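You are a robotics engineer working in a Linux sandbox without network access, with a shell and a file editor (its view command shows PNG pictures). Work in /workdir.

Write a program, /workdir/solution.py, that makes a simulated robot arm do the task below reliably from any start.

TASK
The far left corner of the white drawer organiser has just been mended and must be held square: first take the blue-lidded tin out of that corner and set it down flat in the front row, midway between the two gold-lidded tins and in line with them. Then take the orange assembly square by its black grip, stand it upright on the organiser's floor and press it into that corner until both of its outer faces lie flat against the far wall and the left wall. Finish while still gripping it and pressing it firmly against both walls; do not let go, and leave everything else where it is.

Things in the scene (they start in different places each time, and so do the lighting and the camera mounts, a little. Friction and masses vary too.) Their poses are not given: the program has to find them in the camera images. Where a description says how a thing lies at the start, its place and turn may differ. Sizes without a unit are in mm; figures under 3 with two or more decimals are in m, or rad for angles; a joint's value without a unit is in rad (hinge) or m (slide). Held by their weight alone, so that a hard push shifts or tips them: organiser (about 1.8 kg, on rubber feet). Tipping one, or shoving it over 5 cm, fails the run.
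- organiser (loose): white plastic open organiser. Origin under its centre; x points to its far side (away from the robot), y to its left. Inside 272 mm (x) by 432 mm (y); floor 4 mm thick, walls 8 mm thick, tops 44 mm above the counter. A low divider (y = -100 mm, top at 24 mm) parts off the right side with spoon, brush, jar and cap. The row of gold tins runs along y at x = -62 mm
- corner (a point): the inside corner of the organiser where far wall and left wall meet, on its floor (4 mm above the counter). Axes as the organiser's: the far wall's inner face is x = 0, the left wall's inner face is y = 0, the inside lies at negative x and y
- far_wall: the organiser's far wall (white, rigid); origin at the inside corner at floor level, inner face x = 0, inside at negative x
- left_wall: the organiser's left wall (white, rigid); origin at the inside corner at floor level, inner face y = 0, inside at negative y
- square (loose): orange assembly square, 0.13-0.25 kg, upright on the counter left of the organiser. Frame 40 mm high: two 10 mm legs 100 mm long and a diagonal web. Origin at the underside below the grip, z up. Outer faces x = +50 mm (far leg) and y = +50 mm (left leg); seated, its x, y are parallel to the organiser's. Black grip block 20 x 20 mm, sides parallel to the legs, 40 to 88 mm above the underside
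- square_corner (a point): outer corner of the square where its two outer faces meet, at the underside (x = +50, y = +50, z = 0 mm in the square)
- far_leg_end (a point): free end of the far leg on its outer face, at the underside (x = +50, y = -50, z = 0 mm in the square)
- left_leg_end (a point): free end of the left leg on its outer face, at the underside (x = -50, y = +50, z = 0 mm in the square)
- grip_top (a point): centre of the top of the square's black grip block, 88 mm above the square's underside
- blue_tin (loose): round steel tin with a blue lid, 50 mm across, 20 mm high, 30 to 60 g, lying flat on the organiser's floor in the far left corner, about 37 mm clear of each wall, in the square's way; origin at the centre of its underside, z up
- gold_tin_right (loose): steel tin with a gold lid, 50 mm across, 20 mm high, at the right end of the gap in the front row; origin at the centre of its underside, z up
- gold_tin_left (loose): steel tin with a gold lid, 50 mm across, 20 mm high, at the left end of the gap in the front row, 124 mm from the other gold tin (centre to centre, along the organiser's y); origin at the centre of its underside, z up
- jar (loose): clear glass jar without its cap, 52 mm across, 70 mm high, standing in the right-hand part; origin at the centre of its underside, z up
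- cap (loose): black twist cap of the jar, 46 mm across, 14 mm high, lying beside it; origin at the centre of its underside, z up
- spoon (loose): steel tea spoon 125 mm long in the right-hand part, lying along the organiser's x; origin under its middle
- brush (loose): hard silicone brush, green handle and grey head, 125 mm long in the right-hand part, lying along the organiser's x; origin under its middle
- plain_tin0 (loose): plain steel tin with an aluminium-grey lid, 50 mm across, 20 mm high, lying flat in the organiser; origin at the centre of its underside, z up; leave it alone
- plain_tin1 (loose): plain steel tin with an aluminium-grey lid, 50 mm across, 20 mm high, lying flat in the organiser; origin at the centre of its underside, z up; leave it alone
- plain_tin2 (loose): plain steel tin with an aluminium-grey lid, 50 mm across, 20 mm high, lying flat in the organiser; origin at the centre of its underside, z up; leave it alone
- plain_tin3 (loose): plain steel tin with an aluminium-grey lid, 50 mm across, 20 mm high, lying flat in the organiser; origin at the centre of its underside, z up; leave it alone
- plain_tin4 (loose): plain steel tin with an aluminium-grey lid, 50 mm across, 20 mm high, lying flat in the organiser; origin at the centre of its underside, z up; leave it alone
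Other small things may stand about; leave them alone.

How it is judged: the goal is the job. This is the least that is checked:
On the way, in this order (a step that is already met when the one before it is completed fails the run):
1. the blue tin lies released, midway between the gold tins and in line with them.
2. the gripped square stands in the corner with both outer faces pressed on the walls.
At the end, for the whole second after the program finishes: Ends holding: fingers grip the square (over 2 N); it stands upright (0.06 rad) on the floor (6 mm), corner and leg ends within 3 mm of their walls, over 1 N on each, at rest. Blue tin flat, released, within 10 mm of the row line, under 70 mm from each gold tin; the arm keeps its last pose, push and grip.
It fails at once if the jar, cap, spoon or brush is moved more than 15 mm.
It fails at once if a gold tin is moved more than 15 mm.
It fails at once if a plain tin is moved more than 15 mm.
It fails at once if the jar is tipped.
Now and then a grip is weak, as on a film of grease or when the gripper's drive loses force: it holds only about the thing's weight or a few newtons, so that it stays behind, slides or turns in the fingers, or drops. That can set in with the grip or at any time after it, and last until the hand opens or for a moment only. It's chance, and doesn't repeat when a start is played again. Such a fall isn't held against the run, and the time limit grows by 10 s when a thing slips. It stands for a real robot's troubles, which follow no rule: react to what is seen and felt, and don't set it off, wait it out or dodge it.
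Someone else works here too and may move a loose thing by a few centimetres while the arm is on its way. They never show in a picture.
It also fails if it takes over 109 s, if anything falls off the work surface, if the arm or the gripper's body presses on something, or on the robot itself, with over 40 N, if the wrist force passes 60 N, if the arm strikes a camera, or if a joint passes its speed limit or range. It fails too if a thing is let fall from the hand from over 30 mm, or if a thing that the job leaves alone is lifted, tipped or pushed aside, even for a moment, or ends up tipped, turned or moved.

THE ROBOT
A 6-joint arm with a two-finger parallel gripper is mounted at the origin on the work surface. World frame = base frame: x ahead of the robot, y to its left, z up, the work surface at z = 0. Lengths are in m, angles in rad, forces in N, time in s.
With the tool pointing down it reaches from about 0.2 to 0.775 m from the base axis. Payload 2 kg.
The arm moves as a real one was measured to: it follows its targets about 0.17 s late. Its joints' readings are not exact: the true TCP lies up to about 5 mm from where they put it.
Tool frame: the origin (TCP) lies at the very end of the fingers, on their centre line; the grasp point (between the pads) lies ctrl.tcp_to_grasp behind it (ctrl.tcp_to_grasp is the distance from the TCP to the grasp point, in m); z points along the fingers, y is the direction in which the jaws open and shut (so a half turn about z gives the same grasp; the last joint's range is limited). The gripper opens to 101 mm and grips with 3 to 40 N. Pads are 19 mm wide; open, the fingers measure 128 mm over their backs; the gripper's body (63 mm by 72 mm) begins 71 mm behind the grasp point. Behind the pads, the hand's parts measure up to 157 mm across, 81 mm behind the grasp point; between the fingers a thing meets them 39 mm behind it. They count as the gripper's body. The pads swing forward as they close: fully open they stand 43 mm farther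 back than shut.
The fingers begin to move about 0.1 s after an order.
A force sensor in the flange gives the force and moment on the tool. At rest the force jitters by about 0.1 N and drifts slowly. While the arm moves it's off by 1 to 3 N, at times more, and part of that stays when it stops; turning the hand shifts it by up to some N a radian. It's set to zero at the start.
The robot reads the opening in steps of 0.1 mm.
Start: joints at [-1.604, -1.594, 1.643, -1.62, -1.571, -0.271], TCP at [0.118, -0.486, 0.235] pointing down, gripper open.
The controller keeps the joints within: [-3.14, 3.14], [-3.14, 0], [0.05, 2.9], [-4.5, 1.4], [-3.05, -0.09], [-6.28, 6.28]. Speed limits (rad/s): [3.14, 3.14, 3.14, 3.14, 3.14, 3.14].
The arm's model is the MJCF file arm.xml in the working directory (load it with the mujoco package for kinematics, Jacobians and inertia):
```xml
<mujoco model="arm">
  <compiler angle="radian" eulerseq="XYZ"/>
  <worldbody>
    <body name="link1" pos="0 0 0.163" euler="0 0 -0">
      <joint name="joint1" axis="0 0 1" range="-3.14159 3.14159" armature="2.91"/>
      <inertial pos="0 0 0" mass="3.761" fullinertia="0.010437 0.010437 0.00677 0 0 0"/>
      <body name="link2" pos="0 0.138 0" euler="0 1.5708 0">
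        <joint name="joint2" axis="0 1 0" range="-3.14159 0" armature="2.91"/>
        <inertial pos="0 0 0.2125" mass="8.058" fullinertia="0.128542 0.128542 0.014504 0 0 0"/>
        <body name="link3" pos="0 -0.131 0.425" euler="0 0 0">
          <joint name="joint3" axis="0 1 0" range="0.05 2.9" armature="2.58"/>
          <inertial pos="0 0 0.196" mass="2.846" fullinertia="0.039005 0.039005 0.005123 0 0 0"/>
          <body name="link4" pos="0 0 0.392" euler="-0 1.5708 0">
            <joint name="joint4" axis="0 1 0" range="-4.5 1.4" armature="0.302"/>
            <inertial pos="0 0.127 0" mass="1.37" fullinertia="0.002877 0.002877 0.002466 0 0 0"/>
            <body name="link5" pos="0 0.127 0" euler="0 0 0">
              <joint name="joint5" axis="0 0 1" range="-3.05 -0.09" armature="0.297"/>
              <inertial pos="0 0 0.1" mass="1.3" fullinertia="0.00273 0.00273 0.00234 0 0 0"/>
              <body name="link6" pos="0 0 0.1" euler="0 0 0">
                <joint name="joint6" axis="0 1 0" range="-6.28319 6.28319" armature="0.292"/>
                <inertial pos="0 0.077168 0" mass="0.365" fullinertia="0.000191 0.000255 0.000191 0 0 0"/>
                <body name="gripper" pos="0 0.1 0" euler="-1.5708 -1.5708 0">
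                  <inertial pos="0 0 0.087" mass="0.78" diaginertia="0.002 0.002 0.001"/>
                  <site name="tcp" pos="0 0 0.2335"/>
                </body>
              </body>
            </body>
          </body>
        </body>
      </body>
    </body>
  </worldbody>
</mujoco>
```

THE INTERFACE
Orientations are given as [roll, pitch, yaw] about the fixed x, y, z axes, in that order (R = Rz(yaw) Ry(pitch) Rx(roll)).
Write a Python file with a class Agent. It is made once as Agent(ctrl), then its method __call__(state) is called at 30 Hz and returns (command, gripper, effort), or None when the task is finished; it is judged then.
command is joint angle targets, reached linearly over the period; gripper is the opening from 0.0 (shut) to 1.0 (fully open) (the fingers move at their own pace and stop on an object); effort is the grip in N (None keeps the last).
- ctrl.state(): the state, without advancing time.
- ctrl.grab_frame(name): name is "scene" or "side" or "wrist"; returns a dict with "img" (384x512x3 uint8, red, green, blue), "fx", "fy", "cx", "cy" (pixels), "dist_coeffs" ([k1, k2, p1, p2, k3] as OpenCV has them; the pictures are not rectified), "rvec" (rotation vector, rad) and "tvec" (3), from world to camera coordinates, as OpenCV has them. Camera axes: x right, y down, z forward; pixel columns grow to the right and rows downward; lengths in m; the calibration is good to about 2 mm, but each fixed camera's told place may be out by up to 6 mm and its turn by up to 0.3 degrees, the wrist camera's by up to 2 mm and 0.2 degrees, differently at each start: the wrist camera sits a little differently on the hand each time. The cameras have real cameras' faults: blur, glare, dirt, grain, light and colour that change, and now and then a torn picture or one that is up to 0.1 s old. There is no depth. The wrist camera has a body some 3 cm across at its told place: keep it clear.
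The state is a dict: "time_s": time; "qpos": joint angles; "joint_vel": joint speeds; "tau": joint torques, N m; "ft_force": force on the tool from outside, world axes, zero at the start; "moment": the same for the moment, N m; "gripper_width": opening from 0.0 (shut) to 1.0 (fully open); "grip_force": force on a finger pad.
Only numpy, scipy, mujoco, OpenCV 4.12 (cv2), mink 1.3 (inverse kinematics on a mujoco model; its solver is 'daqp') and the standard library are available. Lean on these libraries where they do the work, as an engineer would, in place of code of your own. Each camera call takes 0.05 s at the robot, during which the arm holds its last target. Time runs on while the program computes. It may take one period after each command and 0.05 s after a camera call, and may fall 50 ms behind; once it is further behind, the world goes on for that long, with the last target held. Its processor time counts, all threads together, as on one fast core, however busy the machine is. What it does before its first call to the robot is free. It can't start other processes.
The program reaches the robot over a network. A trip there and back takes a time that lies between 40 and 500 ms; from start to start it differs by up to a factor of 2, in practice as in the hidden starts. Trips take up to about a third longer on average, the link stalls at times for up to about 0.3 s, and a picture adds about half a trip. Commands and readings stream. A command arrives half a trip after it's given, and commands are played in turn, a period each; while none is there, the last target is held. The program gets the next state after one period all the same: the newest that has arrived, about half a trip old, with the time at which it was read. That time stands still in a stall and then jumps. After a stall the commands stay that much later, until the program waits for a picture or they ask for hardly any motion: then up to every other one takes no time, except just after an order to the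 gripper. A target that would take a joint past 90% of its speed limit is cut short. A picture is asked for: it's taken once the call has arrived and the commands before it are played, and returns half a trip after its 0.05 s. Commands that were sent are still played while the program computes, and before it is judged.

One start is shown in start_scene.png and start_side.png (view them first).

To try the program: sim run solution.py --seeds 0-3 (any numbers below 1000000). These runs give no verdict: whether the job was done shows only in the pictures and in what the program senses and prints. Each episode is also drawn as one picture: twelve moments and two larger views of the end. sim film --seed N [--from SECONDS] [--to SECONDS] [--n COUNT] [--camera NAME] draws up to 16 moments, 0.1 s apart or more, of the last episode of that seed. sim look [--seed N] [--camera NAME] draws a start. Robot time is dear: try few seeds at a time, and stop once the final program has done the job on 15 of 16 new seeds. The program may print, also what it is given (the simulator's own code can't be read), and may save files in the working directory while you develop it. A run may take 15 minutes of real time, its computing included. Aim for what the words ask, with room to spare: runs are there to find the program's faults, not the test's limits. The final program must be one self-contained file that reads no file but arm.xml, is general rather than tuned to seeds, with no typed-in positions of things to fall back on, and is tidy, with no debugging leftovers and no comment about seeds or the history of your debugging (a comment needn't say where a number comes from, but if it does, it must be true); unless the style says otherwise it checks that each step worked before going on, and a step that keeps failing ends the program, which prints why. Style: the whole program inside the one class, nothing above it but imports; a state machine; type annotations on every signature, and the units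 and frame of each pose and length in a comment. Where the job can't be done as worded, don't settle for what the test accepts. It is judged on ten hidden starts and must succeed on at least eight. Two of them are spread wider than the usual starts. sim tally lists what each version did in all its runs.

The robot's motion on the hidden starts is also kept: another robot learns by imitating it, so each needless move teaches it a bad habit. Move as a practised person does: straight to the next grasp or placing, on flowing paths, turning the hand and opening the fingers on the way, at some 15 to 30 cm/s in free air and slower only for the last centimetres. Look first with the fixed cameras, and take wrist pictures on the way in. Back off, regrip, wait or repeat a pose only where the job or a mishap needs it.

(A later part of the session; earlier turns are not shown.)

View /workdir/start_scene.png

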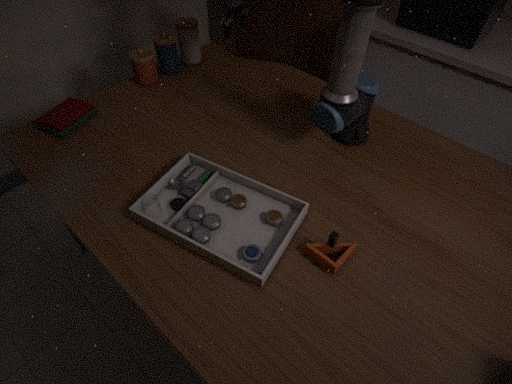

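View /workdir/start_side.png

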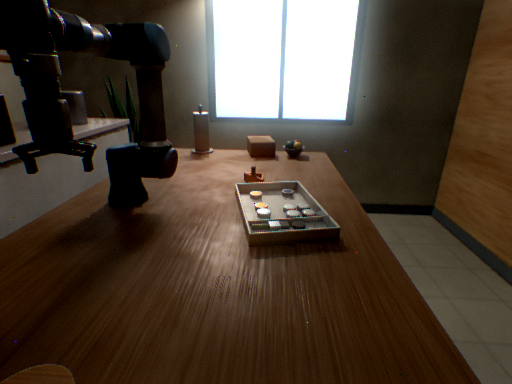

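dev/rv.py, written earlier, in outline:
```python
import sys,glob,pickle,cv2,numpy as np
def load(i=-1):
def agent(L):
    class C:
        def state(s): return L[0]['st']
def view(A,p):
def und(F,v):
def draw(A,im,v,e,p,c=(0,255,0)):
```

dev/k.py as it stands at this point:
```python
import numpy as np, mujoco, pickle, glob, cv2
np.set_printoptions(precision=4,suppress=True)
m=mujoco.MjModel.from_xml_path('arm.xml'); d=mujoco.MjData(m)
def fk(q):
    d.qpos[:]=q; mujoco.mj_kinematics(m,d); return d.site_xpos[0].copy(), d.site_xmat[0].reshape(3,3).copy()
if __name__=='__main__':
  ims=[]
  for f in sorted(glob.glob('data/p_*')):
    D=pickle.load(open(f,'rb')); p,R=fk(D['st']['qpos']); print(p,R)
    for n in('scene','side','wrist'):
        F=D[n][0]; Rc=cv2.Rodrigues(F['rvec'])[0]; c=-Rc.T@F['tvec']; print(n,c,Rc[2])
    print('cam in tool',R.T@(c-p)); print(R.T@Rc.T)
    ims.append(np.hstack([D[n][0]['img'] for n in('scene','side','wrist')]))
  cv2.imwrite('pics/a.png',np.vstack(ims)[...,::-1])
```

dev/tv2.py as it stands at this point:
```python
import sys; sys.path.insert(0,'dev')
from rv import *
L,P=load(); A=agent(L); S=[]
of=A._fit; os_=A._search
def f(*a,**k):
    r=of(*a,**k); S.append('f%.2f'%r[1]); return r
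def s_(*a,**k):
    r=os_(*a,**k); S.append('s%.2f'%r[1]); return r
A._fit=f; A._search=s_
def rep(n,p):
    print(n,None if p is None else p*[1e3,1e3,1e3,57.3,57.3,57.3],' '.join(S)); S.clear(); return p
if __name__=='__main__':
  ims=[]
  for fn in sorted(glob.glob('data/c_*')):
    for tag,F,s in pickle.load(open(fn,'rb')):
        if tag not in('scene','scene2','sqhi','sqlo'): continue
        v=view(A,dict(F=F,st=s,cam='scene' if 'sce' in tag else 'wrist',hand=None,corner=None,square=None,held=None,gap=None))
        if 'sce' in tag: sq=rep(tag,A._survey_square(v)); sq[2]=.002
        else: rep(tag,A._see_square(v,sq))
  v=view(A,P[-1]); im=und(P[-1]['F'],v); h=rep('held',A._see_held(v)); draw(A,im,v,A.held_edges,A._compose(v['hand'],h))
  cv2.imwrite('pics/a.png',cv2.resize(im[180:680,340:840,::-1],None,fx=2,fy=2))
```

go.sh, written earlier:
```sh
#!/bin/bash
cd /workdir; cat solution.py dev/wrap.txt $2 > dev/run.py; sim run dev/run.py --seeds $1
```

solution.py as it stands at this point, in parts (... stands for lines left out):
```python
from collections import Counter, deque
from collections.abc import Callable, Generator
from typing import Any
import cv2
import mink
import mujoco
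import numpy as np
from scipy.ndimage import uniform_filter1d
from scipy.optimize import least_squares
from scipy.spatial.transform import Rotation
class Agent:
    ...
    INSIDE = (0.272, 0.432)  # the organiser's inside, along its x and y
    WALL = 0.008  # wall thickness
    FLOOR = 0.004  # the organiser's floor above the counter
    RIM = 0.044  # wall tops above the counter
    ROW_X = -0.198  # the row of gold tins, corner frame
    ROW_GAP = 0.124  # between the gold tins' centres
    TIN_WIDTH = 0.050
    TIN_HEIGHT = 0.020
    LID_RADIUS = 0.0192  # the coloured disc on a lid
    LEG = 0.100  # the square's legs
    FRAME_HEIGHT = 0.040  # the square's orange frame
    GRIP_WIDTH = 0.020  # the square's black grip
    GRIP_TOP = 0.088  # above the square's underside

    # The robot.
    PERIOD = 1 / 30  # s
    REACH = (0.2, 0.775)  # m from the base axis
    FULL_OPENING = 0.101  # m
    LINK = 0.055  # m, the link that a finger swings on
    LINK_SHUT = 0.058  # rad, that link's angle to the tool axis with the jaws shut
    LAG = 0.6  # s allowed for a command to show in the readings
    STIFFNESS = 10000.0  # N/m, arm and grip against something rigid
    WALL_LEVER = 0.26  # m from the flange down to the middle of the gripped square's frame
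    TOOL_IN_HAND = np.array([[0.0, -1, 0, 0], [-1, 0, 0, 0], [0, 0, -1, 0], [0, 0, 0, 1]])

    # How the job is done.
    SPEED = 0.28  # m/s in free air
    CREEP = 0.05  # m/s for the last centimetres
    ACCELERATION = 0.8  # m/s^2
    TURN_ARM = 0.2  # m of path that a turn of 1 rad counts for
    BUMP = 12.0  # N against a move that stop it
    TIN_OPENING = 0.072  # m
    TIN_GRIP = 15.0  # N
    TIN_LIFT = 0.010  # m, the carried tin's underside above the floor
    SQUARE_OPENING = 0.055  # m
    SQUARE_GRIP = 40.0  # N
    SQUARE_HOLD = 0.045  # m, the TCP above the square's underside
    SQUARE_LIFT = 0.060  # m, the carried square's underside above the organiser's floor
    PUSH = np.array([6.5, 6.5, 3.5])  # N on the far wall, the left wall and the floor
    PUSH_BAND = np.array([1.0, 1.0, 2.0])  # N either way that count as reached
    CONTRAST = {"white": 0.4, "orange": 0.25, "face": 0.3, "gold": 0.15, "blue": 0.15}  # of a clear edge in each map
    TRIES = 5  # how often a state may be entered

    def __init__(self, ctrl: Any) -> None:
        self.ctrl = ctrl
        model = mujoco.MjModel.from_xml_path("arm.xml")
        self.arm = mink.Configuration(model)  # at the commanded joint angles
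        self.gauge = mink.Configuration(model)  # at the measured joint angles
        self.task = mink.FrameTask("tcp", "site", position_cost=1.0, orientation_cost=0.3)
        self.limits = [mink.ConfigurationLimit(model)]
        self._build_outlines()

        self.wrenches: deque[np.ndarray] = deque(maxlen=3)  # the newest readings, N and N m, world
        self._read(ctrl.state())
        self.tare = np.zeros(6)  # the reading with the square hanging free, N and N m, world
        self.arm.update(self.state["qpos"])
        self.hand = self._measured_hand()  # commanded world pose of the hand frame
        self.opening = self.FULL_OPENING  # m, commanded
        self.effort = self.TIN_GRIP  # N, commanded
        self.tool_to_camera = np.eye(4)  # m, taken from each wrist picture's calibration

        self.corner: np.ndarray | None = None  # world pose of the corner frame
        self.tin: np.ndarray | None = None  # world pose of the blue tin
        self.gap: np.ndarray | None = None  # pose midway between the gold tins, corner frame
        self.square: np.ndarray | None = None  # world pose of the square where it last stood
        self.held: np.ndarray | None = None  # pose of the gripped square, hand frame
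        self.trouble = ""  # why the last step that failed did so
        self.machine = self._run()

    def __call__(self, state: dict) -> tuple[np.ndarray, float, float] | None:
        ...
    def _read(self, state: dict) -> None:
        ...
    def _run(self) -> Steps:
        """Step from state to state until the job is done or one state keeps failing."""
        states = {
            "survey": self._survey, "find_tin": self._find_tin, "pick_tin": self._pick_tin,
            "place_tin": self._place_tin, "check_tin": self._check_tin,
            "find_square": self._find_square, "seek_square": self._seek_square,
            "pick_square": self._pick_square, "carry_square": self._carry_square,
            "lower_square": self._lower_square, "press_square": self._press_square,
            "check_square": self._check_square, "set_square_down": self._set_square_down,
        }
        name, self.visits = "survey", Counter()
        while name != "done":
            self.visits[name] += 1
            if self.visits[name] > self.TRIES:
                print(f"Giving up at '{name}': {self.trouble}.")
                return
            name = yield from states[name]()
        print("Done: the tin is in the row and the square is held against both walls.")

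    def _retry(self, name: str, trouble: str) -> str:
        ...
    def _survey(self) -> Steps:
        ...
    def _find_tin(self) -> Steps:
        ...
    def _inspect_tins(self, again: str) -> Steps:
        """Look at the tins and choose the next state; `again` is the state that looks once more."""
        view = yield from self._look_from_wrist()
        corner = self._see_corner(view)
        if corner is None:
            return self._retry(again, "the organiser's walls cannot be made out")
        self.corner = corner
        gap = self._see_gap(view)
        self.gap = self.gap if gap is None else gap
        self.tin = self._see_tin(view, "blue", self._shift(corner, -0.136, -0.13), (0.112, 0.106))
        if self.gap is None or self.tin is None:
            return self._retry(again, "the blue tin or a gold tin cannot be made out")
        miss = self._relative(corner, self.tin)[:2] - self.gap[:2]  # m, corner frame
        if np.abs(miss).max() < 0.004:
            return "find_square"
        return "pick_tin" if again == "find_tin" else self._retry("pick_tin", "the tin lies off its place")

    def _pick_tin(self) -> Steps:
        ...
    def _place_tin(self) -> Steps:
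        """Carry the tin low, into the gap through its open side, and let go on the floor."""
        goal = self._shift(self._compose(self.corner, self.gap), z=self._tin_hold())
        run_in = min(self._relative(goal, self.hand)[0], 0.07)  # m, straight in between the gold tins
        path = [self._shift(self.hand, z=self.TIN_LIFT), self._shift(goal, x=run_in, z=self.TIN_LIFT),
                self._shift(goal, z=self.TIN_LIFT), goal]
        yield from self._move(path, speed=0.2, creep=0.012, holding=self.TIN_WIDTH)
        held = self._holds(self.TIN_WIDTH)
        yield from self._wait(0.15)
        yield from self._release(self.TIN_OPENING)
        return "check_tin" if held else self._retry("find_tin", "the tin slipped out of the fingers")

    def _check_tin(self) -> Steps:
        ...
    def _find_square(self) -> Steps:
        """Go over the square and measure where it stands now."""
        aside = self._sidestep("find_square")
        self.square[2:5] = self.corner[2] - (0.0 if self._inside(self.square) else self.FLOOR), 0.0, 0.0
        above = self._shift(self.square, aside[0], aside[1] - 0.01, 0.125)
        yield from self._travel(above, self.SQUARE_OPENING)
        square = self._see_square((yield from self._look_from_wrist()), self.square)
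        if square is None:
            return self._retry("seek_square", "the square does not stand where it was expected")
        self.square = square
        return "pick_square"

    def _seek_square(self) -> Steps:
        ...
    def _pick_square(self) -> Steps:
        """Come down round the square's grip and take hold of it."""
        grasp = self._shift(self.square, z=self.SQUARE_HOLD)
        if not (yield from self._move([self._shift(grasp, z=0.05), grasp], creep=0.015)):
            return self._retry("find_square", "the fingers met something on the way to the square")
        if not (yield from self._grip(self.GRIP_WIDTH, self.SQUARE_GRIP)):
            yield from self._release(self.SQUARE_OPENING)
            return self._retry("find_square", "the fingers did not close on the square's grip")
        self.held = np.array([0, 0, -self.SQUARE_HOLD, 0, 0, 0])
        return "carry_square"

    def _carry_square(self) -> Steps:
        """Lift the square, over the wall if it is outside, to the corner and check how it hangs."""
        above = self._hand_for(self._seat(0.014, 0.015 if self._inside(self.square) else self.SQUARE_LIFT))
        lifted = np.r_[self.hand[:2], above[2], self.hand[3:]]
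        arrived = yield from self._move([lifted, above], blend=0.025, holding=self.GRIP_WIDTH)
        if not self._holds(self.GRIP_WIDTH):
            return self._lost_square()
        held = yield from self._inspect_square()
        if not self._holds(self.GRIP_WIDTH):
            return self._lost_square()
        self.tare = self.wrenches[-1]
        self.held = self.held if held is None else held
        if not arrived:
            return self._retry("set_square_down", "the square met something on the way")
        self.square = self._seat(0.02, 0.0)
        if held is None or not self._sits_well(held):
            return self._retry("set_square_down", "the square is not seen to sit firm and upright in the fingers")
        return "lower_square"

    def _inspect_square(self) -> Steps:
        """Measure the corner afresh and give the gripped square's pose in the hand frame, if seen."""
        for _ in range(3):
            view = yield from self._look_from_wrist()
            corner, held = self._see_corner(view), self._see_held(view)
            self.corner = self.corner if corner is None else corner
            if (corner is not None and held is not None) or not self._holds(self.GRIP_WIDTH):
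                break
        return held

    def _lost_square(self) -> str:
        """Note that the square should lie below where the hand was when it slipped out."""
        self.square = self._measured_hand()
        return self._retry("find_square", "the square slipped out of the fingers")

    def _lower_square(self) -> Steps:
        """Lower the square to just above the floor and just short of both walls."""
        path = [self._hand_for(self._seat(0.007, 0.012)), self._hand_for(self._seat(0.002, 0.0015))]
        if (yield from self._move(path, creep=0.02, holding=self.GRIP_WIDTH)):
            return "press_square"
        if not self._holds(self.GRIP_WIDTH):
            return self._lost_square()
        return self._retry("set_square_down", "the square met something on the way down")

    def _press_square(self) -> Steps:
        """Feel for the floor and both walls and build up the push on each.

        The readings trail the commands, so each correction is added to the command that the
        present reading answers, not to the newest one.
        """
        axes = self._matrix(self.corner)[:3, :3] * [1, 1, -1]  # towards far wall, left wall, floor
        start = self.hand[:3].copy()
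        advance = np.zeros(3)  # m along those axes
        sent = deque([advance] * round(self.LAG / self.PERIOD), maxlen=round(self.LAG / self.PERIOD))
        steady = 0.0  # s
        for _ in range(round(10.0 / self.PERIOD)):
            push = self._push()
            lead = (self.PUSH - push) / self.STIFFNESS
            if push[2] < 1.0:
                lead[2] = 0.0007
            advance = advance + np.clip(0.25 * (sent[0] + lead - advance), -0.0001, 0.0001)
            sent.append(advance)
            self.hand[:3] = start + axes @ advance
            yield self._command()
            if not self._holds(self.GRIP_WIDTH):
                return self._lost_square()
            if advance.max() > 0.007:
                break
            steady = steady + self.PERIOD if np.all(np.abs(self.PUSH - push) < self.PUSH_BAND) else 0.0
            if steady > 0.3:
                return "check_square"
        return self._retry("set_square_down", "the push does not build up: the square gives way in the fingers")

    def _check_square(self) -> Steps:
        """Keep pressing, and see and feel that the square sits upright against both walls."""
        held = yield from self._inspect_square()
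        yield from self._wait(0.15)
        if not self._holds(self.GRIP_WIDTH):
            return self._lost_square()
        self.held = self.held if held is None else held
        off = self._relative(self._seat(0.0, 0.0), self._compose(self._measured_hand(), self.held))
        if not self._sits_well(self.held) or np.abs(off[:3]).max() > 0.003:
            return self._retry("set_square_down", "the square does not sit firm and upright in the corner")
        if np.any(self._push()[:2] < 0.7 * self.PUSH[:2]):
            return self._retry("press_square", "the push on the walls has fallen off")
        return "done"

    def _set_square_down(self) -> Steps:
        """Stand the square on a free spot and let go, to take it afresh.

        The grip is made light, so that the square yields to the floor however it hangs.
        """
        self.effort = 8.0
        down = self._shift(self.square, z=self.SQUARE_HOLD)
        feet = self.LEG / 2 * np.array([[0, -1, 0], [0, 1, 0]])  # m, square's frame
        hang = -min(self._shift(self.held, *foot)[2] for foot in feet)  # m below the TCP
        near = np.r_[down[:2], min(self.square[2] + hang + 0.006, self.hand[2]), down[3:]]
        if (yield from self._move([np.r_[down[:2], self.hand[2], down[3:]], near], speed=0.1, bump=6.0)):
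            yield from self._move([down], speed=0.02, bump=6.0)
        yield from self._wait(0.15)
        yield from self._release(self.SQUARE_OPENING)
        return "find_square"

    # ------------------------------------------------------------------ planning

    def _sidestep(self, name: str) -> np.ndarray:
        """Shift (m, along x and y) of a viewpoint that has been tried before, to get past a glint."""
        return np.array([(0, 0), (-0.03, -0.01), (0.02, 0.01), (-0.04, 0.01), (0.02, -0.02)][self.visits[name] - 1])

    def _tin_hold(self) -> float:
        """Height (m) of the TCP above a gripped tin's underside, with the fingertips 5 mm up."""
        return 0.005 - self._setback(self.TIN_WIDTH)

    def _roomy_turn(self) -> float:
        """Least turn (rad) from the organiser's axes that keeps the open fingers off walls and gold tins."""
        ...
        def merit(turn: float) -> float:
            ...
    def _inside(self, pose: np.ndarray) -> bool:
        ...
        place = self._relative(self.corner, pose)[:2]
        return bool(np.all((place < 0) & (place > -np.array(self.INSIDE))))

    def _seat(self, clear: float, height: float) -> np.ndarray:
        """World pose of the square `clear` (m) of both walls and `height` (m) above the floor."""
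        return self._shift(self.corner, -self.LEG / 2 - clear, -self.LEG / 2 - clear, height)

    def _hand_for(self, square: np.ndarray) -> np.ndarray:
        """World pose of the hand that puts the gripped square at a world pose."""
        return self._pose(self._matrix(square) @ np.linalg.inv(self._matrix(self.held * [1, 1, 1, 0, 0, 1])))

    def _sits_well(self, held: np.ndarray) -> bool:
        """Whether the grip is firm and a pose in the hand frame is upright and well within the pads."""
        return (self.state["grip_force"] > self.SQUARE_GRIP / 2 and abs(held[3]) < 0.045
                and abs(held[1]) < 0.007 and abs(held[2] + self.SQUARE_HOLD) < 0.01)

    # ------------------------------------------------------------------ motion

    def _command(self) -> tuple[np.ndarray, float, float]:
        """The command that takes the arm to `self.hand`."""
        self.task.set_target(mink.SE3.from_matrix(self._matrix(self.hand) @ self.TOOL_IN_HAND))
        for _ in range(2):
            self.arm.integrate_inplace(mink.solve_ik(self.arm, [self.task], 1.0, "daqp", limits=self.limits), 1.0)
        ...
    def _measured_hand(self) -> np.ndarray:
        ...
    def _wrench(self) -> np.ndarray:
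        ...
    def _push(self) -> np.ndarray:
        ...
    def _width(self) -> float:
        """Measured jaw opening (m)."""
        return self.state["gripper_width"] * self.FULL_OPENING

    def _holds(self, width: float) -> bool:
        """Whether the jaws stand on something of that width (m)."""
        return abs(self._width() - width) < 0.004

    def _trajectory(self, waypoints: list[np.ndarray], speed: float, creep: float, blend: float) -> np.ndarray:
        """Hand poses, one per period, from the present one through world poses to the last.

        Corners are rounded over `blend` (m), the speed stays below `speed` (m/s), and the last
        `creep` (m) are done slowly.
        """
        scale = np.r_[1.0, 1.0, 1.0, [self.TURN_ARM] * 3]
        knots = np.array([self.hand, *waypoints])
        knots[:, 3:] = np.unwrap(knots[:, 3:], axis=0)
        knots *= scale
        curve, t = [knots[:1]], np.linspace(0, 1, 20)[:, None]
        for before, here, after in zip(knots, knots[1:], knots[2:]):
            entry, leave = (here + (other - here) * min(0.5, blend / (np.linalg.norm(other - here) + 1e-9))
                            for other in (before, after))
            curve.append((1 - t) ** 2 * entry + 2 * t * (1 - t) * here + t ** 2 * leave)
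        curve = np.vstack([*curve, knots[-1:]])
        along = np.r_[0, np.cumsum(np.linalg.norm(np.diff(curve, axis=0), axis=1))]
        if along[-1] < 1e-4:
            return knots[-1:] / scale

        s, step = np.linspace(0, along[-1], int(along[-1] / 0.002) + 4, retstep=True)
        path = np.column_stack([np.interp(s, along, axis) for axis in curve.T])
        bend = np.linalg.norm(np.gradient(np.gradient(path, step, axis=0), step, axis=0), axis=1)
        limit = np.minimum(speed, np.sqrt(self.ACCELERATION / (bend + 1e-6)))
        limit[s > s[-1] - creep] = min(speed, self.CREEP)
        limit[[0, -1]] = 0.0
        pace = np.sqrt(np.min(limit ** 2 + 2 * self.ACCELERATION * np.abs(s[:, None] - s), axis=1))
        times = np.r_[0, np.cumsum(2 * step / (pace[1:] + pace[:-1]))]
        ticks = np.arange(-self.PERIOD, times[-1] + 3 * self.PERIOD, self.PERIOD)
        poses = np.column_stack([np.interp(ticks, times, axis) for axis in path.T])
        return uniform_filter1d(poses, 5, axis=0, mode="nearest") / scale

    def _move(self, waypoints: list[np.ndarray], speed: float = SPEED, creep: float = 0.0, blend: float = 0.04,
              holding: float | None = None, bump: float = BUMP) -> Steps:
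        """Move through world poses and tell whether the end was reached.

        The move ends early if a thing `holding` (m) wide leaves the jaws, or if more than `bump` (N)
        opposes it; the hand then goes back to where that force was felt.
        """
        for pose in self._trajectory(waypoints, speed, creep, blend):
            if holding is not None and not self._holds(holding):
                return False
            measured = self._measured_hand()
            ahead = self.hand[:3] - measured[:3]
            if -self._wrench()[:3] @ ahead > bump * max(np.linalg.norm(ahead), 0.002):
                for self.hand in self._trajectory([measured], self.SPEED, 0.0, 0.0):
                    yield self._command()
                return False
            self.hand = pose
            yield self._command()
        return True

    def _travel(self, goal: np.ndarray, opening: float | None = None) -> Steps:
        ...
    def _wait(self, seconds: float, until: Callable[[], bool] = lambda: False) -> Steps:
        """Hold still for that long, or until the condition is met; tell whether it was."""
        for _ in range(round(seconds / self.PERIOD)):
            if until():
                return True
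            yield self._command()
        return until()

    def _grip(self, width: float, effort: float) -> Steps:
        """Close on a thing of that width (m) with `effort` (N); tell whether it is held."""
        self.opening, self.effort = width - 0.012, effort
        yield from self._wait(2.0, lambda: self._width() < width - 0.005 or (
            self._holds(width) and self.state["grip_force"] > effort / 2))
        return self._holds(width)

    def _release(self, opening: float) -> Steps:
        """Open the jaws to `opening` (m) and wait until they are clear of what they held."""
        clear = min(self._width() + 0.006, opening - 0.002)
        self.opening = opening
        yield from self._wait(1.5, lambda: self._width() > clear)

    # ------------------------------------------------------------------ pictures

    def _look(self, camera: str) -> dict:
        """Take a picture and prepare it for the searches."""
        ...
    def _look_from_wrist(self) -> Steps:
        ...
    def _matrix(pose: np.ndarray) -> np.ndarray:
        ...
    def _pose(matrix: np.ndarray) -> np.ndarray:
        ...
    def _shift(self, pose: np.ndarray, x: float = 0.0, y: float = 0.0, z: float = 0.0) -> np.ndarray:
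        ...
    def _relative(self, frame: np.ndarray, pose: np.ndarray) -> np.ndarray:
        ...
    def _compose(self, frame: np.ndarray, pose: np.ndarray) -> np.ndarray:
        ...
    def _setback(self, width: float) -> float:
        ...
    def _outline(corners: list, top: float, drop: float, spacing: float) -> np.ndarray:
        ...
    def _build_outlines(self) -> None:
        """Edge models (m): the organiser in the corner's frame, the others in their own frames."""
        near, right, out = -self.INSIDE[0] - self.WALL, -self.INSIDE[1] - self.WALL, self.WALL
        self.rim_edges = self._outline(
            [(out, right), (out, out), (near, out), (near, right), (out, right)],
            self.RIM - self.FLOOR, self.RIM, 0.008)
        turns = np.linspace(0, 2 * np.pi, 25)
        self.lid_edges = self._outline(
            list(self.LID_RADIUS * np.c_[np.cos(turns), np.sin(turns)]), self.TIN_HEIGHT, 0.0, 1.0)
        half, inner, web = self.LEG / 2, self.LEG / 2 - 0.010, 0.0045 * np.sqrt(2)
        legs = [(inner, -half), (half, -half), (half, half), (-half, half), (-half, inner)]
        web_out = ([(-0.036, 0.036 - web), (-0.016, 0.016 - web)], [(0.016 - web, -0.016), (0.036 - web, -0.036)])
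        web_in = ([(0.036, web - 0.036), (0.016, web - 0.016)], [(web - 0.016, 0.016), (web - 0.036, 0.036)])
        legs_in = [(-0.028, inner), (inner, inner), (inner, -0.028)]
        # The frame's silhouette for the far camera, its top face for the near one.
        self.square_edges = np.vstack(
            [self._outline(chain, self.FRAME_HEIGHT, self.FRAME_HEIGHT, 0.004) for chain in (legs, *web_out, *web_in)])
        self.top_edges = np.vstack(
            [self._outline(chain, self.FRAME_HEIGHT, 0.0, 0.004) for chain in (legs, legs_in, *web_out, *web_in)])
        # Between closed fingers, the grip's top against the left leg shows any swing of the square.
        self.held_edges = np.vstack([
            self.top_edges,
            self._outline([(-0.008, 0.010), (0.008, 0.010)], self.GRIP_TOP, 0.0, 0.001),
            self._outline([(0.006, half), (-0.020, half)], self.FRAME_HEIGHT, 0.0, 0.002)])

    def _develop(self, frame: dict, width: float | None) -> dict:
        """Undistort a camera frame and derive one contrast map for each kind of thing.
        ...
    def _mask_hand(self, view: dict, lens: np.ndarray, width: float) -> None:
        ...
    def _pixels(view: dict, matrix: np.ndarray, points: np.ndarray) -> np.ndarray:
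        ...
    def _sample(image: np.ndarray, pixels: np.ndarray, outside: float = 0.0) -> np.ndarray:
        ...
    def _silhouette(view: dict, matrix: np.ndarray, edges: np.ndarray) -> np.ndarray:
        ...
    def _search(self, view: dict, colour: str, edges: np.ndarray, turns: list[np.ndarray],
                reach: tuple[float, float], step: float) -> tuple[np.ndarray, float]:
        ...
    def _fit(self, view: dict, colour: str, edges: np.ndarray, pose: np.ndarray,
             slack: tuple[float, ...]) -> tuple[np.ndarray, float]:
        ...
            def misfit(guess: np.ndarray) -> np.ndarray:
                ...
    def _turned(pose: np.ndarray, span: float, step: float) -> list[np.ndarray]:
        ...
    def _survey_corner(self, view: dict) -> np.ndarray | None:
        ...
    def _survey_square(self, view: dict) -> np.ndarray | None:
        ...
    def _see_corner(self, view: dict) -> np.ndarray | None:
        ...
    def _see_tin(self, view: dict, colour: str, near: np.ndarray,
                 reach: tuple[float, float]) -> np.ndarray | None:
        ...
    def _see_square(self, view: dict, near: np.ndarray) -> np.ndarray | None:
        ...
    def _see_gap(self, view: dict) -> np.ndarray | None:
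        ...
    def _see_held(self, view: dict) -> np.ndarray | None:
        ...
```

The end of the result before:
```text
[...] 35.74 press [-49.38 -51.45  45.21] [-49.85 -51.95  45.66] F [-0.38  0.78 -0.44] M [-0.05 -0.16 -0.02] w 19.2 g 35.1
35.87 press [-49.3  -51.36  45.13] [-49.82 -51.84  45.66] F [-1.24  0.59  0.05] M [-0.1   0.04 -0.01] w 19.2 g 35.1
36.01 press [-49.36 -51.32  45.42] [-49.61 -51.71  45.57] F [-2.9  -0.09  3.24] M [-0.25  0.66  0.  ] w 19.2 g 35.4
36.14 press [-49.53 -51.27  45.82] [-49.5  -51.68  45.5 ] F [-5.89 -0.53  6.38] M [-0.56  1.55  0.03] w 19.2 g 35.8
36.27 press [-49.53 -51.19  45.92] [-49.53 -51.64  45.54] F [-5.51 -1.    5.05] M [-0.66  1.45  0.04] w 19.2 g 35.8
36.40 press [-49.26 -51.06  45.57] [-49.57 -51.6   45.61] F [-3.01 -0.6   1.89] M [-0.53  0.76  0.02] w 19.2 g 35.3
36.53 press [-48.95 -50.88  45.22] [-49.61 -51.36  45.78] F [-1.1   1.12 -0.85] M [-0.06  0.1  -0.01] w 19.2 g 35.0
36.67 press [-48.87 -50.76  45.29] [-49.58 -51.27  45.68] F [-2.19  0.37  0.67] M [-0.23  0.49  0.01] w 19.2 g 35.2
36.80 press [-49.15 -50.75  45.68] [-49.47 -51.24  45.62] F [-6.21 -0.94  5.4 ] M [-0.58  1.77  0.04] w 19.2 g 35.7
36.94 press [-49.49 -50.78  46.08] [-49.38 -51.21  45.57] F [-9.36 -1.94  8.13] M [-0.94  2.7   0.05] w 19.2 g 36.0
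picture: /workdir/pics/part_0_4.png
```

```bash
cd /workdir; cat > dev/ident.py <<'E'
import sys; sys.path.insert(0,'dev')
from rv import *; import mujoco; from k import m,d,fk
from scipy.ndimage import uniform_filter1d as uf
np.set_printoptions(precision=3,suppress=True)
for k in (1,2,3):
    L,P=load(k); A=agent(L); X=[];Y=[];T=[];N=[];QC=[];Q=[];Fs=[];Ps=[];Cs=[]
    for l in L:
        A.hand=l['hand']; qc=A._command()[0]; s=l['st']; p,R=fk(s['qpos']); mujoco.mj_comPos(m,d)
        J=np.zeros((6,6)); mujoco.mj_jac(m,d,J[:3],J[3:],p-R[:,2]*.2335,m.nbody-1)
        X.append(J.T@np.r_[s['ft_force'],s['moment']]); QC.append(qc); Q.append(s['qpos']); N.append(l['name']); T.append(s['time_s']); Ps.append(l['hand'][:3]); Fs.append(s['ft_force'])
    X,QC,Q,T,Ps,Fs=map(np.array,(X,QC,Q,T,Ps,Fs)); N=np.array(N)
    ok=np.array([i>30 and (N[i-25:i+1]=='press_square').all() for i in range(len(N))]); i=np.flatnonzero(ok)
    best=None
    for lag in range(8,20):
        D=uf(np.roll(QC,lag,0)-Q,9,axis=0)[i]; Xs=uf(X,9,axis=0)[i]
        fit=[np.polyfit(Xs[:,j],D[:,j],1,full=True) for j in range(6)]; r=sum(f[1][0] for f in fit)
        if best is None or r<best[0]: best=(r,lag,[-1/f[0][0] for f in fit],[np.corrcoef(Xs[:,j],D[:,j])[0,1] for j in range(6)])
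    print(best[1],np.round(best[2]),np.round(best[3],2))
    R=A._matrix(L[-1]['corner'])[:3,:3]*[1,1,-1]
    a=uf(np.roll(Ps,best[1],0),9,axis=0)[i]@R*1e3; f=-uf(Fs,9,axis=0)[i]@R
    a=a-uf(a,40,axis=0); f=f-uf(f,40,axis=0); print(np.linalg.lstsq(a,f,rcond=None)[0].T)
    p,Rr=fk(Q[i[-1]]); mujoco.mj_comPos(m,d); mujoco.mj_jac(m,d,J[:3],J[3:],p+Rr[:,2]*.025,m.nbody-1)
    print('C',R.T@J[:3]@np.diag(1/np.array([6000,6000,5000,1000,1000,1000]))@J[:3].T@R*1e3)
E
python dev/ident.py
```

```text
13 [5399. 4741. 6673. 1759. 1529. 1137.] [-0.99 -0.98 -0.89 -1.   -1.   -0.98]
[[ 2.704  0.334  0.707]
 [-1.577  3.763  0.15 ]
 [ 2.941 -0.642  2.158]]
C [[ 0.192 -0.013 -0.097]
 [-0.013  0.184  0.007]
 [-0.097  0.007  0.103]]
11 [6414. 4128. 6667. 1570. 1566. 1362.] [-0.97 -0.92 -0.87 -0.98 -1.   -0.83]
[[12.386 -3.83  -0.162]
 [ 2.018  0.707  0.646]
 [12.852 -4.728 -0.047]]
C [[ 0.188 -0.015 -0.098]
 [-0.015  0.201 -0.001]
 [-0.098 -0.001  0.125]]
9 [ 6709.  3469. 10519.  1528.  1565. 98278.] [-0.97 -0.95 -0.47 -0.99 -1.   -0.01]
[[ 7.071 -1.881  4.645]
 [-1.169  2.195  2.072]
 [ 6.722 -2.279  6.613]]
C [[ 0.191 -0.014 -0.096]
 [-0.014  0.186  0.012]
 [-0.096  0.012  0.103]]
```

```bash
cd /workdir; python - <<'E'
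s=open('solution.py').read()
def between(a,b,new):
    global s
    i=s.index(a); j=s.index(b,i); s=s[:i]+new+s[j:]
def rep(a,b):
    global s
    assert a in s,a
    s=s.replace(a,b)
between('    def _carry_square','    # ------------------------------------------------------------------ planning','''    def _carry_square(self) -> Steps:
        """Lift the square, over the wall if it is outside, to the corner and check how it hangs."""
        above = self._hand_for(self._seat(0.014, 0.015 if self._inside(self.square) else self.SQUARE_LIFT))
        lifted = np.r_[self.hand[:2], above[2], self.hand[3:]]
        if not (yield from self._move([lifted, above], blend=0.022, sound=lambda: self._holds(self.GRIP_WIDTH))):
            return (yield from self._regrip("the square met something on the way"))
        self.square = self._seat(0.02, 0.0)
        seen = yield from self._inspect_square()
        self.tare = self._wrench()
        if seen and self._sits_well():
            return "lower_square"
        return (yield from self._regrip("the square does not hang firm and upright", look=False))

    def _lower_square(self) -> Steps:
        """Lower the square to just above the floor and just short of both walls."""
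        path = [self._hand_for(self._seat(0.007, 0.012)), self._hand_for(self._seat(0.0015, 0.0015))]
        if (yield from self._move(path, creep=0.02, sound=self._firm)):
            return "press_square"
        return (yield from self._regrip("the grip gave way or the square met something on the way down"))

    def _press_square(self) -> Steps:
        """Feel for the floor and both walls and build up the push on each, by integral force control."""
        axes = self._matrix(self.corner)[:3, :3] * [1, 1, -1]  # towards far wall, left wall, floor
        give = axes.T @ self._compliance() @ axes  # m/N
        start, advance = self.hand[:3].copy(), np.zeros(3)  # m: world, and along those axes
        landed, steady = False, 0.0
        for _ in range(round(12.0 / self.PERIOD)):
            push = self._push()
            velocity = give @ (self.PUSH - push) / self.PUSH_TIME  # m/s
            landed = landed or push[2] > 2.0
            if not landed:
                velocity[2] = 0.001
            advance += velocity * self.PERIOD
            self.hand[:3] = start + axes @ advance
            yield self._command()
            if not self._firm() or advance.max() > 0.006 or advance.min() < -0.0025:
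                break
            steady = steady + self.PERIOD if np.all(np.abs(self.PUSH - push) < self.PUSH_BAND) else 0.0
            if steady > 0.3:
                return "check_square"
        return (yield from self._regrip("the square gives way in the fingers under the push"))

    def _check_square(self) -> Steps:
        """Keep pressing, and see and feel that the square sits upright against both walls."""
        yield from self._inspect_square()
        yield from self._wait(0.15)
        off = self._relative(self._hand_for(self._seat(0.0, 0.0)), self._measured_hand())
        if not self._sits_well() or np.abs(off[:3]).max() > 0.003:
            return (yield from self._regrip("the square does not sit firm and upright in the corner", look=False))
        if np.any(self._push()[:2] < 0.7 * self.PUSH[:2]):
            return self._retry("press_square", "the push on the walls has fallen off")
        return "done"

    def _set_square_down(self) -> Steps:
        """Stand the square on its free spot and let go, to take it afresh.

        The grip is made light first, so that the square yields if it touches down early.
        """
        self.effort = 5.0
        hang = -min(self._shift(self.held, y=end)[2] for end in (-self.LEG / 2, self.LEG / 2))  # m below the TCP
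        over = np.r_[self.square[:2], self.hand[2], self.square[3:]]
        down = np.r_[self.square[:2], min(self.square[2] + hang + 0.001, self.hand[2]), self.square[3:]]
        yield from self._move([over, down], speed=0.1, creep=0.01, blend=0.01)
        yield from self._wait(0.15)
        yield from self._release(self.SQUARE_OPENING)
        return "find_square"

    def _inspect_square(self) -> Steps:
        """Measure the corner and the gripped square afresh; tell whether the square was seen."""
        held = None
        for _ in range(3):
            if not self._holds(self.GRIP_WIDTH):
                break
            view = yield from self._look_from_wrist()
            corner, held = self._see_corner(view), self._see_held(view)
            self.corner = self.corner if corner is None else corner
            self.held = self.held if held is None else held
            if corner is not None and held is not None:
                break
        return held is not None

    def _regrip(self, trouble: str, look: bool = True) -> Steps:
        """Choose how to take the square afresh: set it down first, or go and find it if it is gone."""
        if look:
            yield from self._inspect_square()
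        if self._holds(self.GRIP_WIDTH):
            return self._retry("set_square_down", trouble)
        self.square = self._measured_hand()
        return self._retry("find_square", "the square slipped out of the fingers")

''')
between('    def _sidestep','    def _tin_hold','''    def _sidestep(self) -> np.ndarray:
        """Shift (m, along x and y) of a viewpoint after failed looks, to get past a glint."""
        shifts = [(0.0, 0.0), (-0.03, -0.01), (0.02, 0.01), (-0.04, 0.01), (0.02, -0.02)]
        return np.array(shifts[self.misses % len(shifts)])

''')
for n in('find_tin','check_tin','find_square'): rep('self._sidestep("%s")'%n,'self._sidestep()')
rep('''        corner = self._see_corner(view)
        if corner is None:
''','''        corner = self._see_corner(view)
        self.misses += 1
        if corner is None:
''')
rep('''        miss = self._relative''','''        self.misses = 0
        miss = self._relative''')
rep('''        if square is None:
            return self._retry("seek_square", "the square does not stand where it was expected")
        self.square = square
''','''        if square is None:
            self.misses += 1
            return self._retry("seek_square", "the square does not stand where it was expected")
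        self.square, self.misses = square, 0
''')
rep('''        self.trouble = ""''','''        self.misses = 0  # wrist pictures in a row that did not show what was sought
        self.trouble = ""''')
rep('name, self.visits = "survey", Counter()','name, visits = "survey", Counter()'); rep('self.visits[name]','visits[name]')
between('    def _hand_for','    # ------------------------------------------------------------------ motion','''    def _hand_for(self, square: np.ndarray) -> np.ndarray:
        """World pose of the upright hand that brings the gripped square's frame to a world pose."""
        top = self._shift(self.held, z=self.FRAME_HEIGHT) * [1, 1, 1, 0, 0, 1]  # hand frame
        return self._pose(self._matrix(self._shift(square, z=self.FRAME_HEIGHT)) @ np.linalg.inv(self._matrix(top)))

    def _sits_well(self) -> bool:
        """Whether the square is gripped firmly, upright and well within the pads."""
        return (self._firm() and abs(self.held[3]) < 0.03 and abs(self.held[1]) < 0.007
                and abs(self.held[2] + self.SQUARE_HOLD) < 0.008)

''')
rep('''              holding: float | None = None, bump: float = BUMP)''','''              sound: Callable[[], bool] = lambda: True)''')
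rep('''        The move ends early if a thing `holding` (m) wide leaves the jaws, or if more than `bump` (N)
        opposes it; the hand then goes back to where that force was felt.''','''        The move ends early if the grip is no longer `sound`, or if something blocks the way; the hand
        then goes back to where that was felt.''')
rep('if holding is not None and not self._holds(holding):','if not sound():'); rep('> bump * max','> self.BUMP * max')
rep('holding=self.TIN_WIDTH','sound=lambda: self._holds(self.TIN_WIDTH)')
rep('''    def _trajectory''','''    def _firm(self) -> bool:
        """Whether the jaws stand on the square's grip with their full force."""
        return self._holds(self.GRIP_WIDTH) and self.state["grip_force"] > 0.6 * self.SQUARE_GRIP

    def _compliance(self) -> np.ndarray:
        """How far (m/N, world axes) the TCP's target must move for each newton of push."""
        turn = self.arm.get_transform_frame_to_world("tcp", "site").rotation().as_matrix()
        jacobian = turn @ self.arm.get_frame_jacobian("tcp", "site")[:3]
        return jacobian / self.JOINT_STIFFNESS @ jacobian.T + np.eye(3) / self.GRIP_STIFFNESS

    def _trajectory''')
between('    def _grip(','    def _release','''    def _grip(self, width: float, effort: float) -> Steps:
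        """Close on a thing of that width (m) with `effort` (N), again if the force fails to come."""
        for _ in range(3):
            self.opening, self.effort = width - 0.012, effort
            yield from self._wait(2.0, lambda: self._width() < width + 0.004)
            strong = yield from self._wait(0.5, lambda: self.state["grip_force"] > 0.6 * effort)
            if strong or not self._holds(width):
                return self._holds(width)
            yield from self._release(width + 0.012)
        return False

''')
rep('''    LAG = 0.6  # s allowed for a command to show in the readings
    STIFFNESS = 10000.0  # N/m, arm and grip against something rigid
''','''    JOINT_STIFFNESS = np.array([6000.0, 5000.0, 6000.0, 1550.0, 1550.0, 1300.0])  # N m/rad
    GRIP_STIFFNESS = 40000.0  # N/m, fingers and contacts
''')
rep('''    CONTRAST =''','''    PUSH_TIME = 1.2  # s, time constant of the force control: well above the link's and arm's delay
    CONTRAST =''')
rep('fingertips 5 mm up','fingertips 6 mm up'); rep('return 0.005 - self._setback','return 0.006 - self._setback')
open('solution.py','w').write(s)
w=open('dev/wrap.txt').read()
w=w.replace("s.fn='data/r_%d.pkl'%(_tm.time()*1000)","s.fn=''").replace("print(s.fn); _pk","s.fn='data/r_%d_%d.pkl'%(_tm.time()*1000,len(s.L)); print(s.fn); _pk").replace("_f(s._relative(s._seat(0,0),s._compose(s._measured_hand(),s.held)))","_f(s._relative(s._hand_for(s._seat(0,0)),s._measured_hand()))")
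open('dev/wrap.txt','w').write(w)
E
cat > dev/bias.py <<'E'
import sys; sys.path.insert(0,'dev')
from tv2 import *
for k in range(4):
  L,P=load(k)
  for p in [p for p in P if p['name']=='carry_square'][:2]:
    v=view(A,p); out=[]
    for c in (0,.0005,.001):
        A._build_outlines(); m=A.held_edges[:,2]>.08; A.held_edges[m,1:3]-=c; out.append(A._see_held(v)[1:4]*[1e3,1e3,57.3])
    print(k,*out)
E
python dev/bias.py
```

```text
0 [  0.77 -45.61   1.15] [  0.03 -44.7    0.5 ] [ -0.79 -43.67  -0.16]
1 [  0.9  -45.33   1.16] [  0.2  -44.44   0.53] [ -0.65 -43.41  -0.15]
2 [  1.58 -47.55   1.33] [  0.79 -46.57   0.68] [  0.04 -45.64   0.03]
2 [  1.14 -44.33   2.39] [  0.38 -43.45   1.72] [ -0.44 -42.42   1.08]
3 [  1.34 -46.6    1.37] [  0.56 -45.67   0.71] [ -0.16 -44.77   0.06]
3 [  1.37 -45.73   1.5 ] [  0.6  -44.83   0.83] [ -0.35 -43.65   0.17]
```

```bash
cd /workdir; cat > dev/bias.py <<'E'
import sys; sys.path.insert(0,'dev')
from tv2 import *
for k in range(4):
  L,P=load(k)
  for p in [p for p in P if p['name']=='carry_square'][:2]:
    v=view(A,p); out=[]
    for c,d in ((0,.0002),(.0005,.0002),(.0007,.0002),(.0007,.0003)):
        A._build_outlines(); m=A.held_edges[:,2]>.08; A.held_edges[m,1:3]-=c; A.held_edges[~m,:3]+=d*A.held_edges[~m,3:6]; out.append(A._see_held(v)[0:4]*[1e3,1e3,1e3,57.3])
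    print(k,*out)
E
python dev/bias.py
```

```text
0 [  1.5    1.08 -46.3    1.  ] [  1.33   0.39 -45.44   0.36] [  1.27   0.11 -45.09   0.11] [  1.28   0.35 -45.52   0.05]
1 [  1.49   1.2  -46.01   1.  ] [  1.32   0.52 -45.17   0.36] [  1.24   0.15 -44.7    0.09] [  1.27   0.5  -45.27   0.05]
2 [ -0.95   1.6  -47.87   1.18] [ -1.14   0.85 -46.92   0.54] [ -1.21   0.54 -46.55   0.28] [ -1.24   0.58 -46.73   0.21]
2 [ -0.92   1.26 -44.77   2.25] [ -1.08   0.5  -43.87   1.59] [ -1.15   0.21 -43.52   1.33] [ -1.19   0.27 -43.75   1.25]
3 [ -1.29   1.43 -47.03   1.21] [ -1.46   0.71 -46.14   0.56] [ -1.52   0.44 -45.8    0.31] [ -1.59   0.52 -46.03   0.24]
3 [ -1.04   1.75 -46.5    1.35] [ -1.21   1.02 -45.62   0.7 ] [ -1.27   0.73 -45.26   0.44] [ -1.35   0.82 -45.5    0.38]
```

```bash
cd /workdir; python - <<'E'
s=open('solution.py').read()
def rep(a,b):
    global s
    assert a in s,a
    s=s.replace(a,b)
rep('''        self.held_edges = np.vstack([
            self.top_edges,
            self._outline([(-0.008, 0.010), (0.008, 0.010)], self.GRIP_TOP, 0.0, 0.001),
            self._outline([(0.006, half), (-0.020, half)], self.FRAME_HEIGHT, 0.0, 0.002)])
''','''        self.held_edges = np.vstack([
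            self.top_edges,
            self._outline([(-0.008, 0.0096), (0.008, 0.0096)], self.GRIP_TOP - 0.0007, 0.0, 0.001),
            self._outline([(0.006, half), (-0.020, half)], self.FRAME_HEIGHT, 0.0, 0.002)])
        for edges in (self.top_edges, self.held_edges):
            edges[:, :3] += 0.0003 * edges[:, 3:6]  # the orange looks this much wider than it is
''')
rep('self._seat(0.0015, 0.0015)','self._seat(0.0015, 0.002)')
open('solution.py','w').write(s)
E
cat > dev/pt.py <<'E'
import sys; sys.path.insert(0,'dev')
from rv import *
L,P=load(int(sys.argv[1]) if len(sys.argv)>1 and len(sys.argv[1])<4 else sys.argv[1] if len(sys.argv)>1 else -1); A=agent(L)
for i,l in enumerate(L):
    if l['name'] in('press_square','check_square') and i%6==0:
        A.state=s=l['st']; m=A._measured_hand(); A.corner=c=l['corner']; A.held=l['held']; R=A._matrix(c)[:3,:3]; g=A._hand_for(A._seat(0,0))
        print('%.2f'%s['time_s'],A._relative(g,l['hand'])[:3]*1e3,A._relative(g,m)[:3]*1e3,'F',s['ft_force']@R,'M',s['moment']@R,'push',l['push'],'%.0f'%s['grip_force'])
E
dev/go.sh 2; python dev/pt.py
```

```text
seed 2: ran (25.18 s, 0.28 s of it while the program computed)
  peaks (forces smoothed over 0.04 s; joint_speed as a share of its limit): {'wrist_N': 8.1, 'joint_speed': 0.27}; upsets: ['square was moved 19 mm at 9.8 s']
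  printed:
      survey _survey_corner  [636.3, -5.7, 4.0, 0.0, 0.0, -11.5] s0.88 s0.66
      survey _survey_square  [398.3, 271.8, 0.0, 0.0, 0.0, -17.2] s0.61 s0.49 s0.61 s0.50 s0.19 s0.14 s0.49 s0.37
      find_tin _see_corner  [640.2, -15.1, 4.2, 0.0, 0.0, -11.7] s0.26 f1.00
      find_tin _see_tin gold [-199.2, -69.4, 0.0, 0.0, 0.0, -0.0] s0.80 f1.00
      find_tin _see_tin gold [-199.3, -194.2, 0.0, 0.0, 0.0, -0.0] s0.79 f1.00
      find_tin _see_tin blue [-64.2, -61.5, 0.0, 0.0, 0.0, -0.0] s0.63 f1.00
      check_tin _see_corner  [639.9, -16.0, 5.3, 0.0, 0.0, -11.6] s0.33 f1.00
      check_tin _see_tin gold [-198.8, -68.8, 0.0, 0.0, 0.0, -0.0] s0.82 f1.00
      check_tin _see_tin gold [-199.1, -193.0, 0.0, 0.0, 0.0, -0.0] s0.90 f1.00
      check_tin _see_tin blue [-200.5, -131.0, 0.0, 0.0, 0.0, -0.0] s0.66 f1.00
      find_square _see_square  [417.6, 259.3, 1.3, 0.0, 0.0, -18.3] s0.68 s0.64 f0.99
      carry_square _see_corner  [639.4, -15.8, 5.3, 0.0, 0.0, -11.6] s0.18 f0.93
      carry_square _see_held  [-1.7, 0.4, -45.9, 0.2, 0.0, -0.0] s0.37 f0.86
      check_square _see_corner  [639.3, -15.2, 5.4, 0.0, 0.0, -11.6] s0.15 f1.00
      check_square _see_held  [-0.6, 2.2, -48.9, 0.2, 0.0, -0.0] s0.35 f0.81
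    Done: the tin is in the row and the square is held against both walls.
    END push [6.5 6.  3.6] F [[-5.87, -5.42, 3.64], [-1.73, 1.88, 0.0]] off [0.4, 2.1, -2.4, -0.1, 0.1, -0.1]
    survey@0.0 find_tin@0.3 pick_tin@3.4 place_tin@5.1 check_tin@7.1 find_square@8.6 pick_square@10.7 carry_square@12.4 lower_square@15.0 press_square@16.1 check_square@23.1
    data/r_1799220295743_659.pkl
seed 2 drawn, picture: /workdir/pics/film_14_2.png
1 run
16.08 [-1.46 -1.45  1.93] [-4.57 -4.33  7.97] F [-0.49 -0.61 -1.73] M [ 0.   -0.    0.01] push [-0.11  0.3   0.51] 35
16.28 [-1.36 -1.3   1.73] [-2.22 -1.96  2.74] F [ 0.41 -1.04 -2.34] M [ 0.02 -0.02  0.02] push [-0.45  0.32 -0.03] 35
16.48 [-1.25 -1.15  1.53] [-1.64 -1.42  1.75] F [-0.08 -0.83 -1.76] M [ 0.01 -0.01  0.01] push [-0.25  0.15  0.08] 35
16.68 [-1.14 -0.99  1.33] [-1.45 -1.23  1.52] F [-0.37 -1.01 -2.2 ] M [0.   0.   0.02] push [-0.07  0.18 -0.04] 35
16.88 [-1.03 -0.84  1.13] [-1.34 -1.1   1.3 ] F [-0.33 -1.36 -1.8 ] M [0.01 0.01 0.02] push [-0.22  0.36  0.07] 35
17.08 [-0.93 -0.69  0.93] [-1.27 -0.9   1.08] F [-0.41 -0.87 -1.93] M [ 0.01 -0.    0.02] push [-0.19  0.29 -0.03] 35
17.28 [-0.82 -0.54  0.73] [-1.12 -0.82  0.91] F [-0.6  -1.35 -1.49] M [-0.03  0.03  0.01] push [0.01 0.4  0.32] 35
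17.48 [-0.71 -0.39  0.53] [-1.   -0.65  0.78] F [-0.73 -1.   -0.86] M [-0.1   0.09 -0.  ] push [0.21 0.45 1.11] 35
17.68 [-0.61 -0.25  0.49] [-0.92 -0.56  0.68] F [-2.5  -1.28  1.4 ] M [-0.21  0.64 -0.01] push [1.93 0.8  3.1 ] 36
17.88 [-0.53 -0.12  0.54] [-0.94 -0.47  0.52] F [-4.41 -1.68  3.27] M [-0.38  1.16 -0.03] push [3.84 1.26 5.09] 36
18.08 [-0.47 -0.    0.6 ] [-0.85 -0.44  0.58] F [-4.83 -2.25  3.65] M [-0.62  1.4  -0.03] push [4.78 1.93 5.63] 36
18.28 [-0.42  0.1   0.66] [-0.86 -0.38  0.59] F [-5.47 -2.77  3.56] M [-0.83  1.49 -0.02] push [5.21 2.6  5.57] 36
18.48 [-0.37  0.18  0.7 ] [-0.86 -0.35  0.57] F [-5.63 -3.39  3.08] M [-1.01  1.54 -0.03] push [5.45 3.33 5.08] 36
18.68 [-0.34  0.25  0.74] [-0.86 -0.33  0.62] F [-5.48 -3.82  2.45] M [-1.13  1.59 -0.03] push [5.57 3.71 4.63] 36
18.88 [-0.31  0.32  0.77] [-0.82 -0.26  0.62] F [-5.65 -3.49  2.34] M [-1.09  1.62 -0.03] push [5.6  3.63 4.43] 36
19.08 [-0.29  0.39  0.79] [-0.82 -0.16  0.63] F [-5.87 -3.45  2.46] M [-1.09  1.64 -0.04] push [5.79 3.54 4.28] 36
19.28 [-0.27  0.47  0.81] [-0.82 -0.08  0.62] F [-6.25 -3.14  2.24] M [-1.08  1.67 -0.04] push [6.   3.42 4.27] 36
19.48 [-0.26  0.54  0.82] [-0.8  -0.01  0.65] F [-6.12 -3.14  1.99] M [-1.08  1.7  -0.03] push [5.94 3.46 4.05] 36
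19.68 [-0.25  0.62  0.84] [-0.8   0.06  0.63] F [-6.22 -3.37  2.07] M [-1.07  1.72 -0.03] push [6.1  3.49 3.95] 36
19.88 [-0.24  0.69  0.85] [-0.77  0.14  0.69] F [-6.26 -3.31  2.16] M [-1.06  1.73 -0.03] push [6.11 3.52 3.97] 36
20.08 [-0.23  0.77  0.85] [-0.8   0.25  0.69] F [-6.04 -3.21  1.72] M [-1.07  1.73 -0.03] push [6.08 3.48 3.72] 36
20.28 [-0.22  0.85  0.86] [-0.79  0.3   0.7 ] F [-6.33 -3.5   1.29] M [-1.06  1.74 -0.04] push [6.19 3.52 3.63] 36
20.48 [-0.22  0.92  0.86] [-0.81  0.39  0.66] F [-6.06 -3.33  1.55] M [-1.07  1.75 -0.02] push [6.19 3.53 3.52] 36
20.68 [-0.22  1.    0.86] [-0.8   0.47  0.65] F [-6.09 -3.44  1.51] M [-1.07  1.77 -0.03] push [6.18 3.56 3.44] 36
20.88 [-0.22  1.07  0.86] [-0.79  0.54  0.67] F [-6.31 -3.51  1.52] M [-1.07  1.77 -0.03] push [6.25 3.54 3.52] 36
21.08 [-0.22  1.15  0.86] [-0.81  0.63  0.66] F [-6.12 -3.14  1.51] M [-1.07  1.78 -0.03] push [6.22 3.42 3.6 ] 36
21.28 [-0.22  1.22  0.86] [-0.83  0.68  0.62] F [-6.47 -3.49  1.5 ] M [-1.08  1.78 -0.03] push [6.31 3.48 3.53] 36
21.48 [-0.22  1.3   0.86] [-0.79  0.75  0.65] F [-6.38 -3.31  1.61] M [-1.07  1.79 -0.02] push [6.28 3.52 3.56] 36
21.68 [-0.22  1.37  0.86] [-0.78  0.83  0.68] F [-6.25 -3.7   1.82] M [-1.14  1.79 -0.03] push [6.31 3.69 3.71] 36
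21.88 [-0.21  1.44  0.86] [-0.79  0.86  0.66] F [-6.15 -4.19  1.94] M [-1.2   1.8  -0.02] push [6.21 3.97 3.75] 36
22.08 [-0.21  1.5   0.86] [-0.79  0.84  0.67] F [-6.   -4.2   1.55] M [-1.31  1.8  -0.01] push [6.13 4.41 3.54] 36
22.28 [-0.2   1.54  0.87] [-0.79  0.88  0.68] F [-6.28 -4.68  1.82] M [-1.43  1.82 -0.01] push [6.19 4.75 3.62] 36
22.48 [-0.2   1.58  0.87] [-0.79  0.89  0.67] F [-5.95 -5.15  1.38] M [-1.52  1.83  0.  ] push [6.23 5.11 3.53] 36
22.68 [-0.19  1.61  0.87] [-0.79  0.94  0.66] F [-6.38 -5.29  1.75] M [-1.59  1.84  0.  ] push [6.35 5.5  3.57] 36
22.88 [-0.19  1.63  0.87] [-0.79  0.9   0.65] F [-6.05 -5.66  1.51] M [-1.64  1.85  0.01] push [6.31 5.74 3.61] 36
23.08 [-0.19  1.65  0.87] [-0.81  0.95  0.66] F [-6.16 -5.66  1.36] M [-1.69  1.87  0.01] push [6.42 5.83 3.6 ] 36
23.28 [ 0.97  2.86 -2.18] [ 0.39  2.14 -2.37] F [-6.48 -6.04  1.91] M [-1.74  1.86  0.01] push [6.55 6.1  3.49] 36
```

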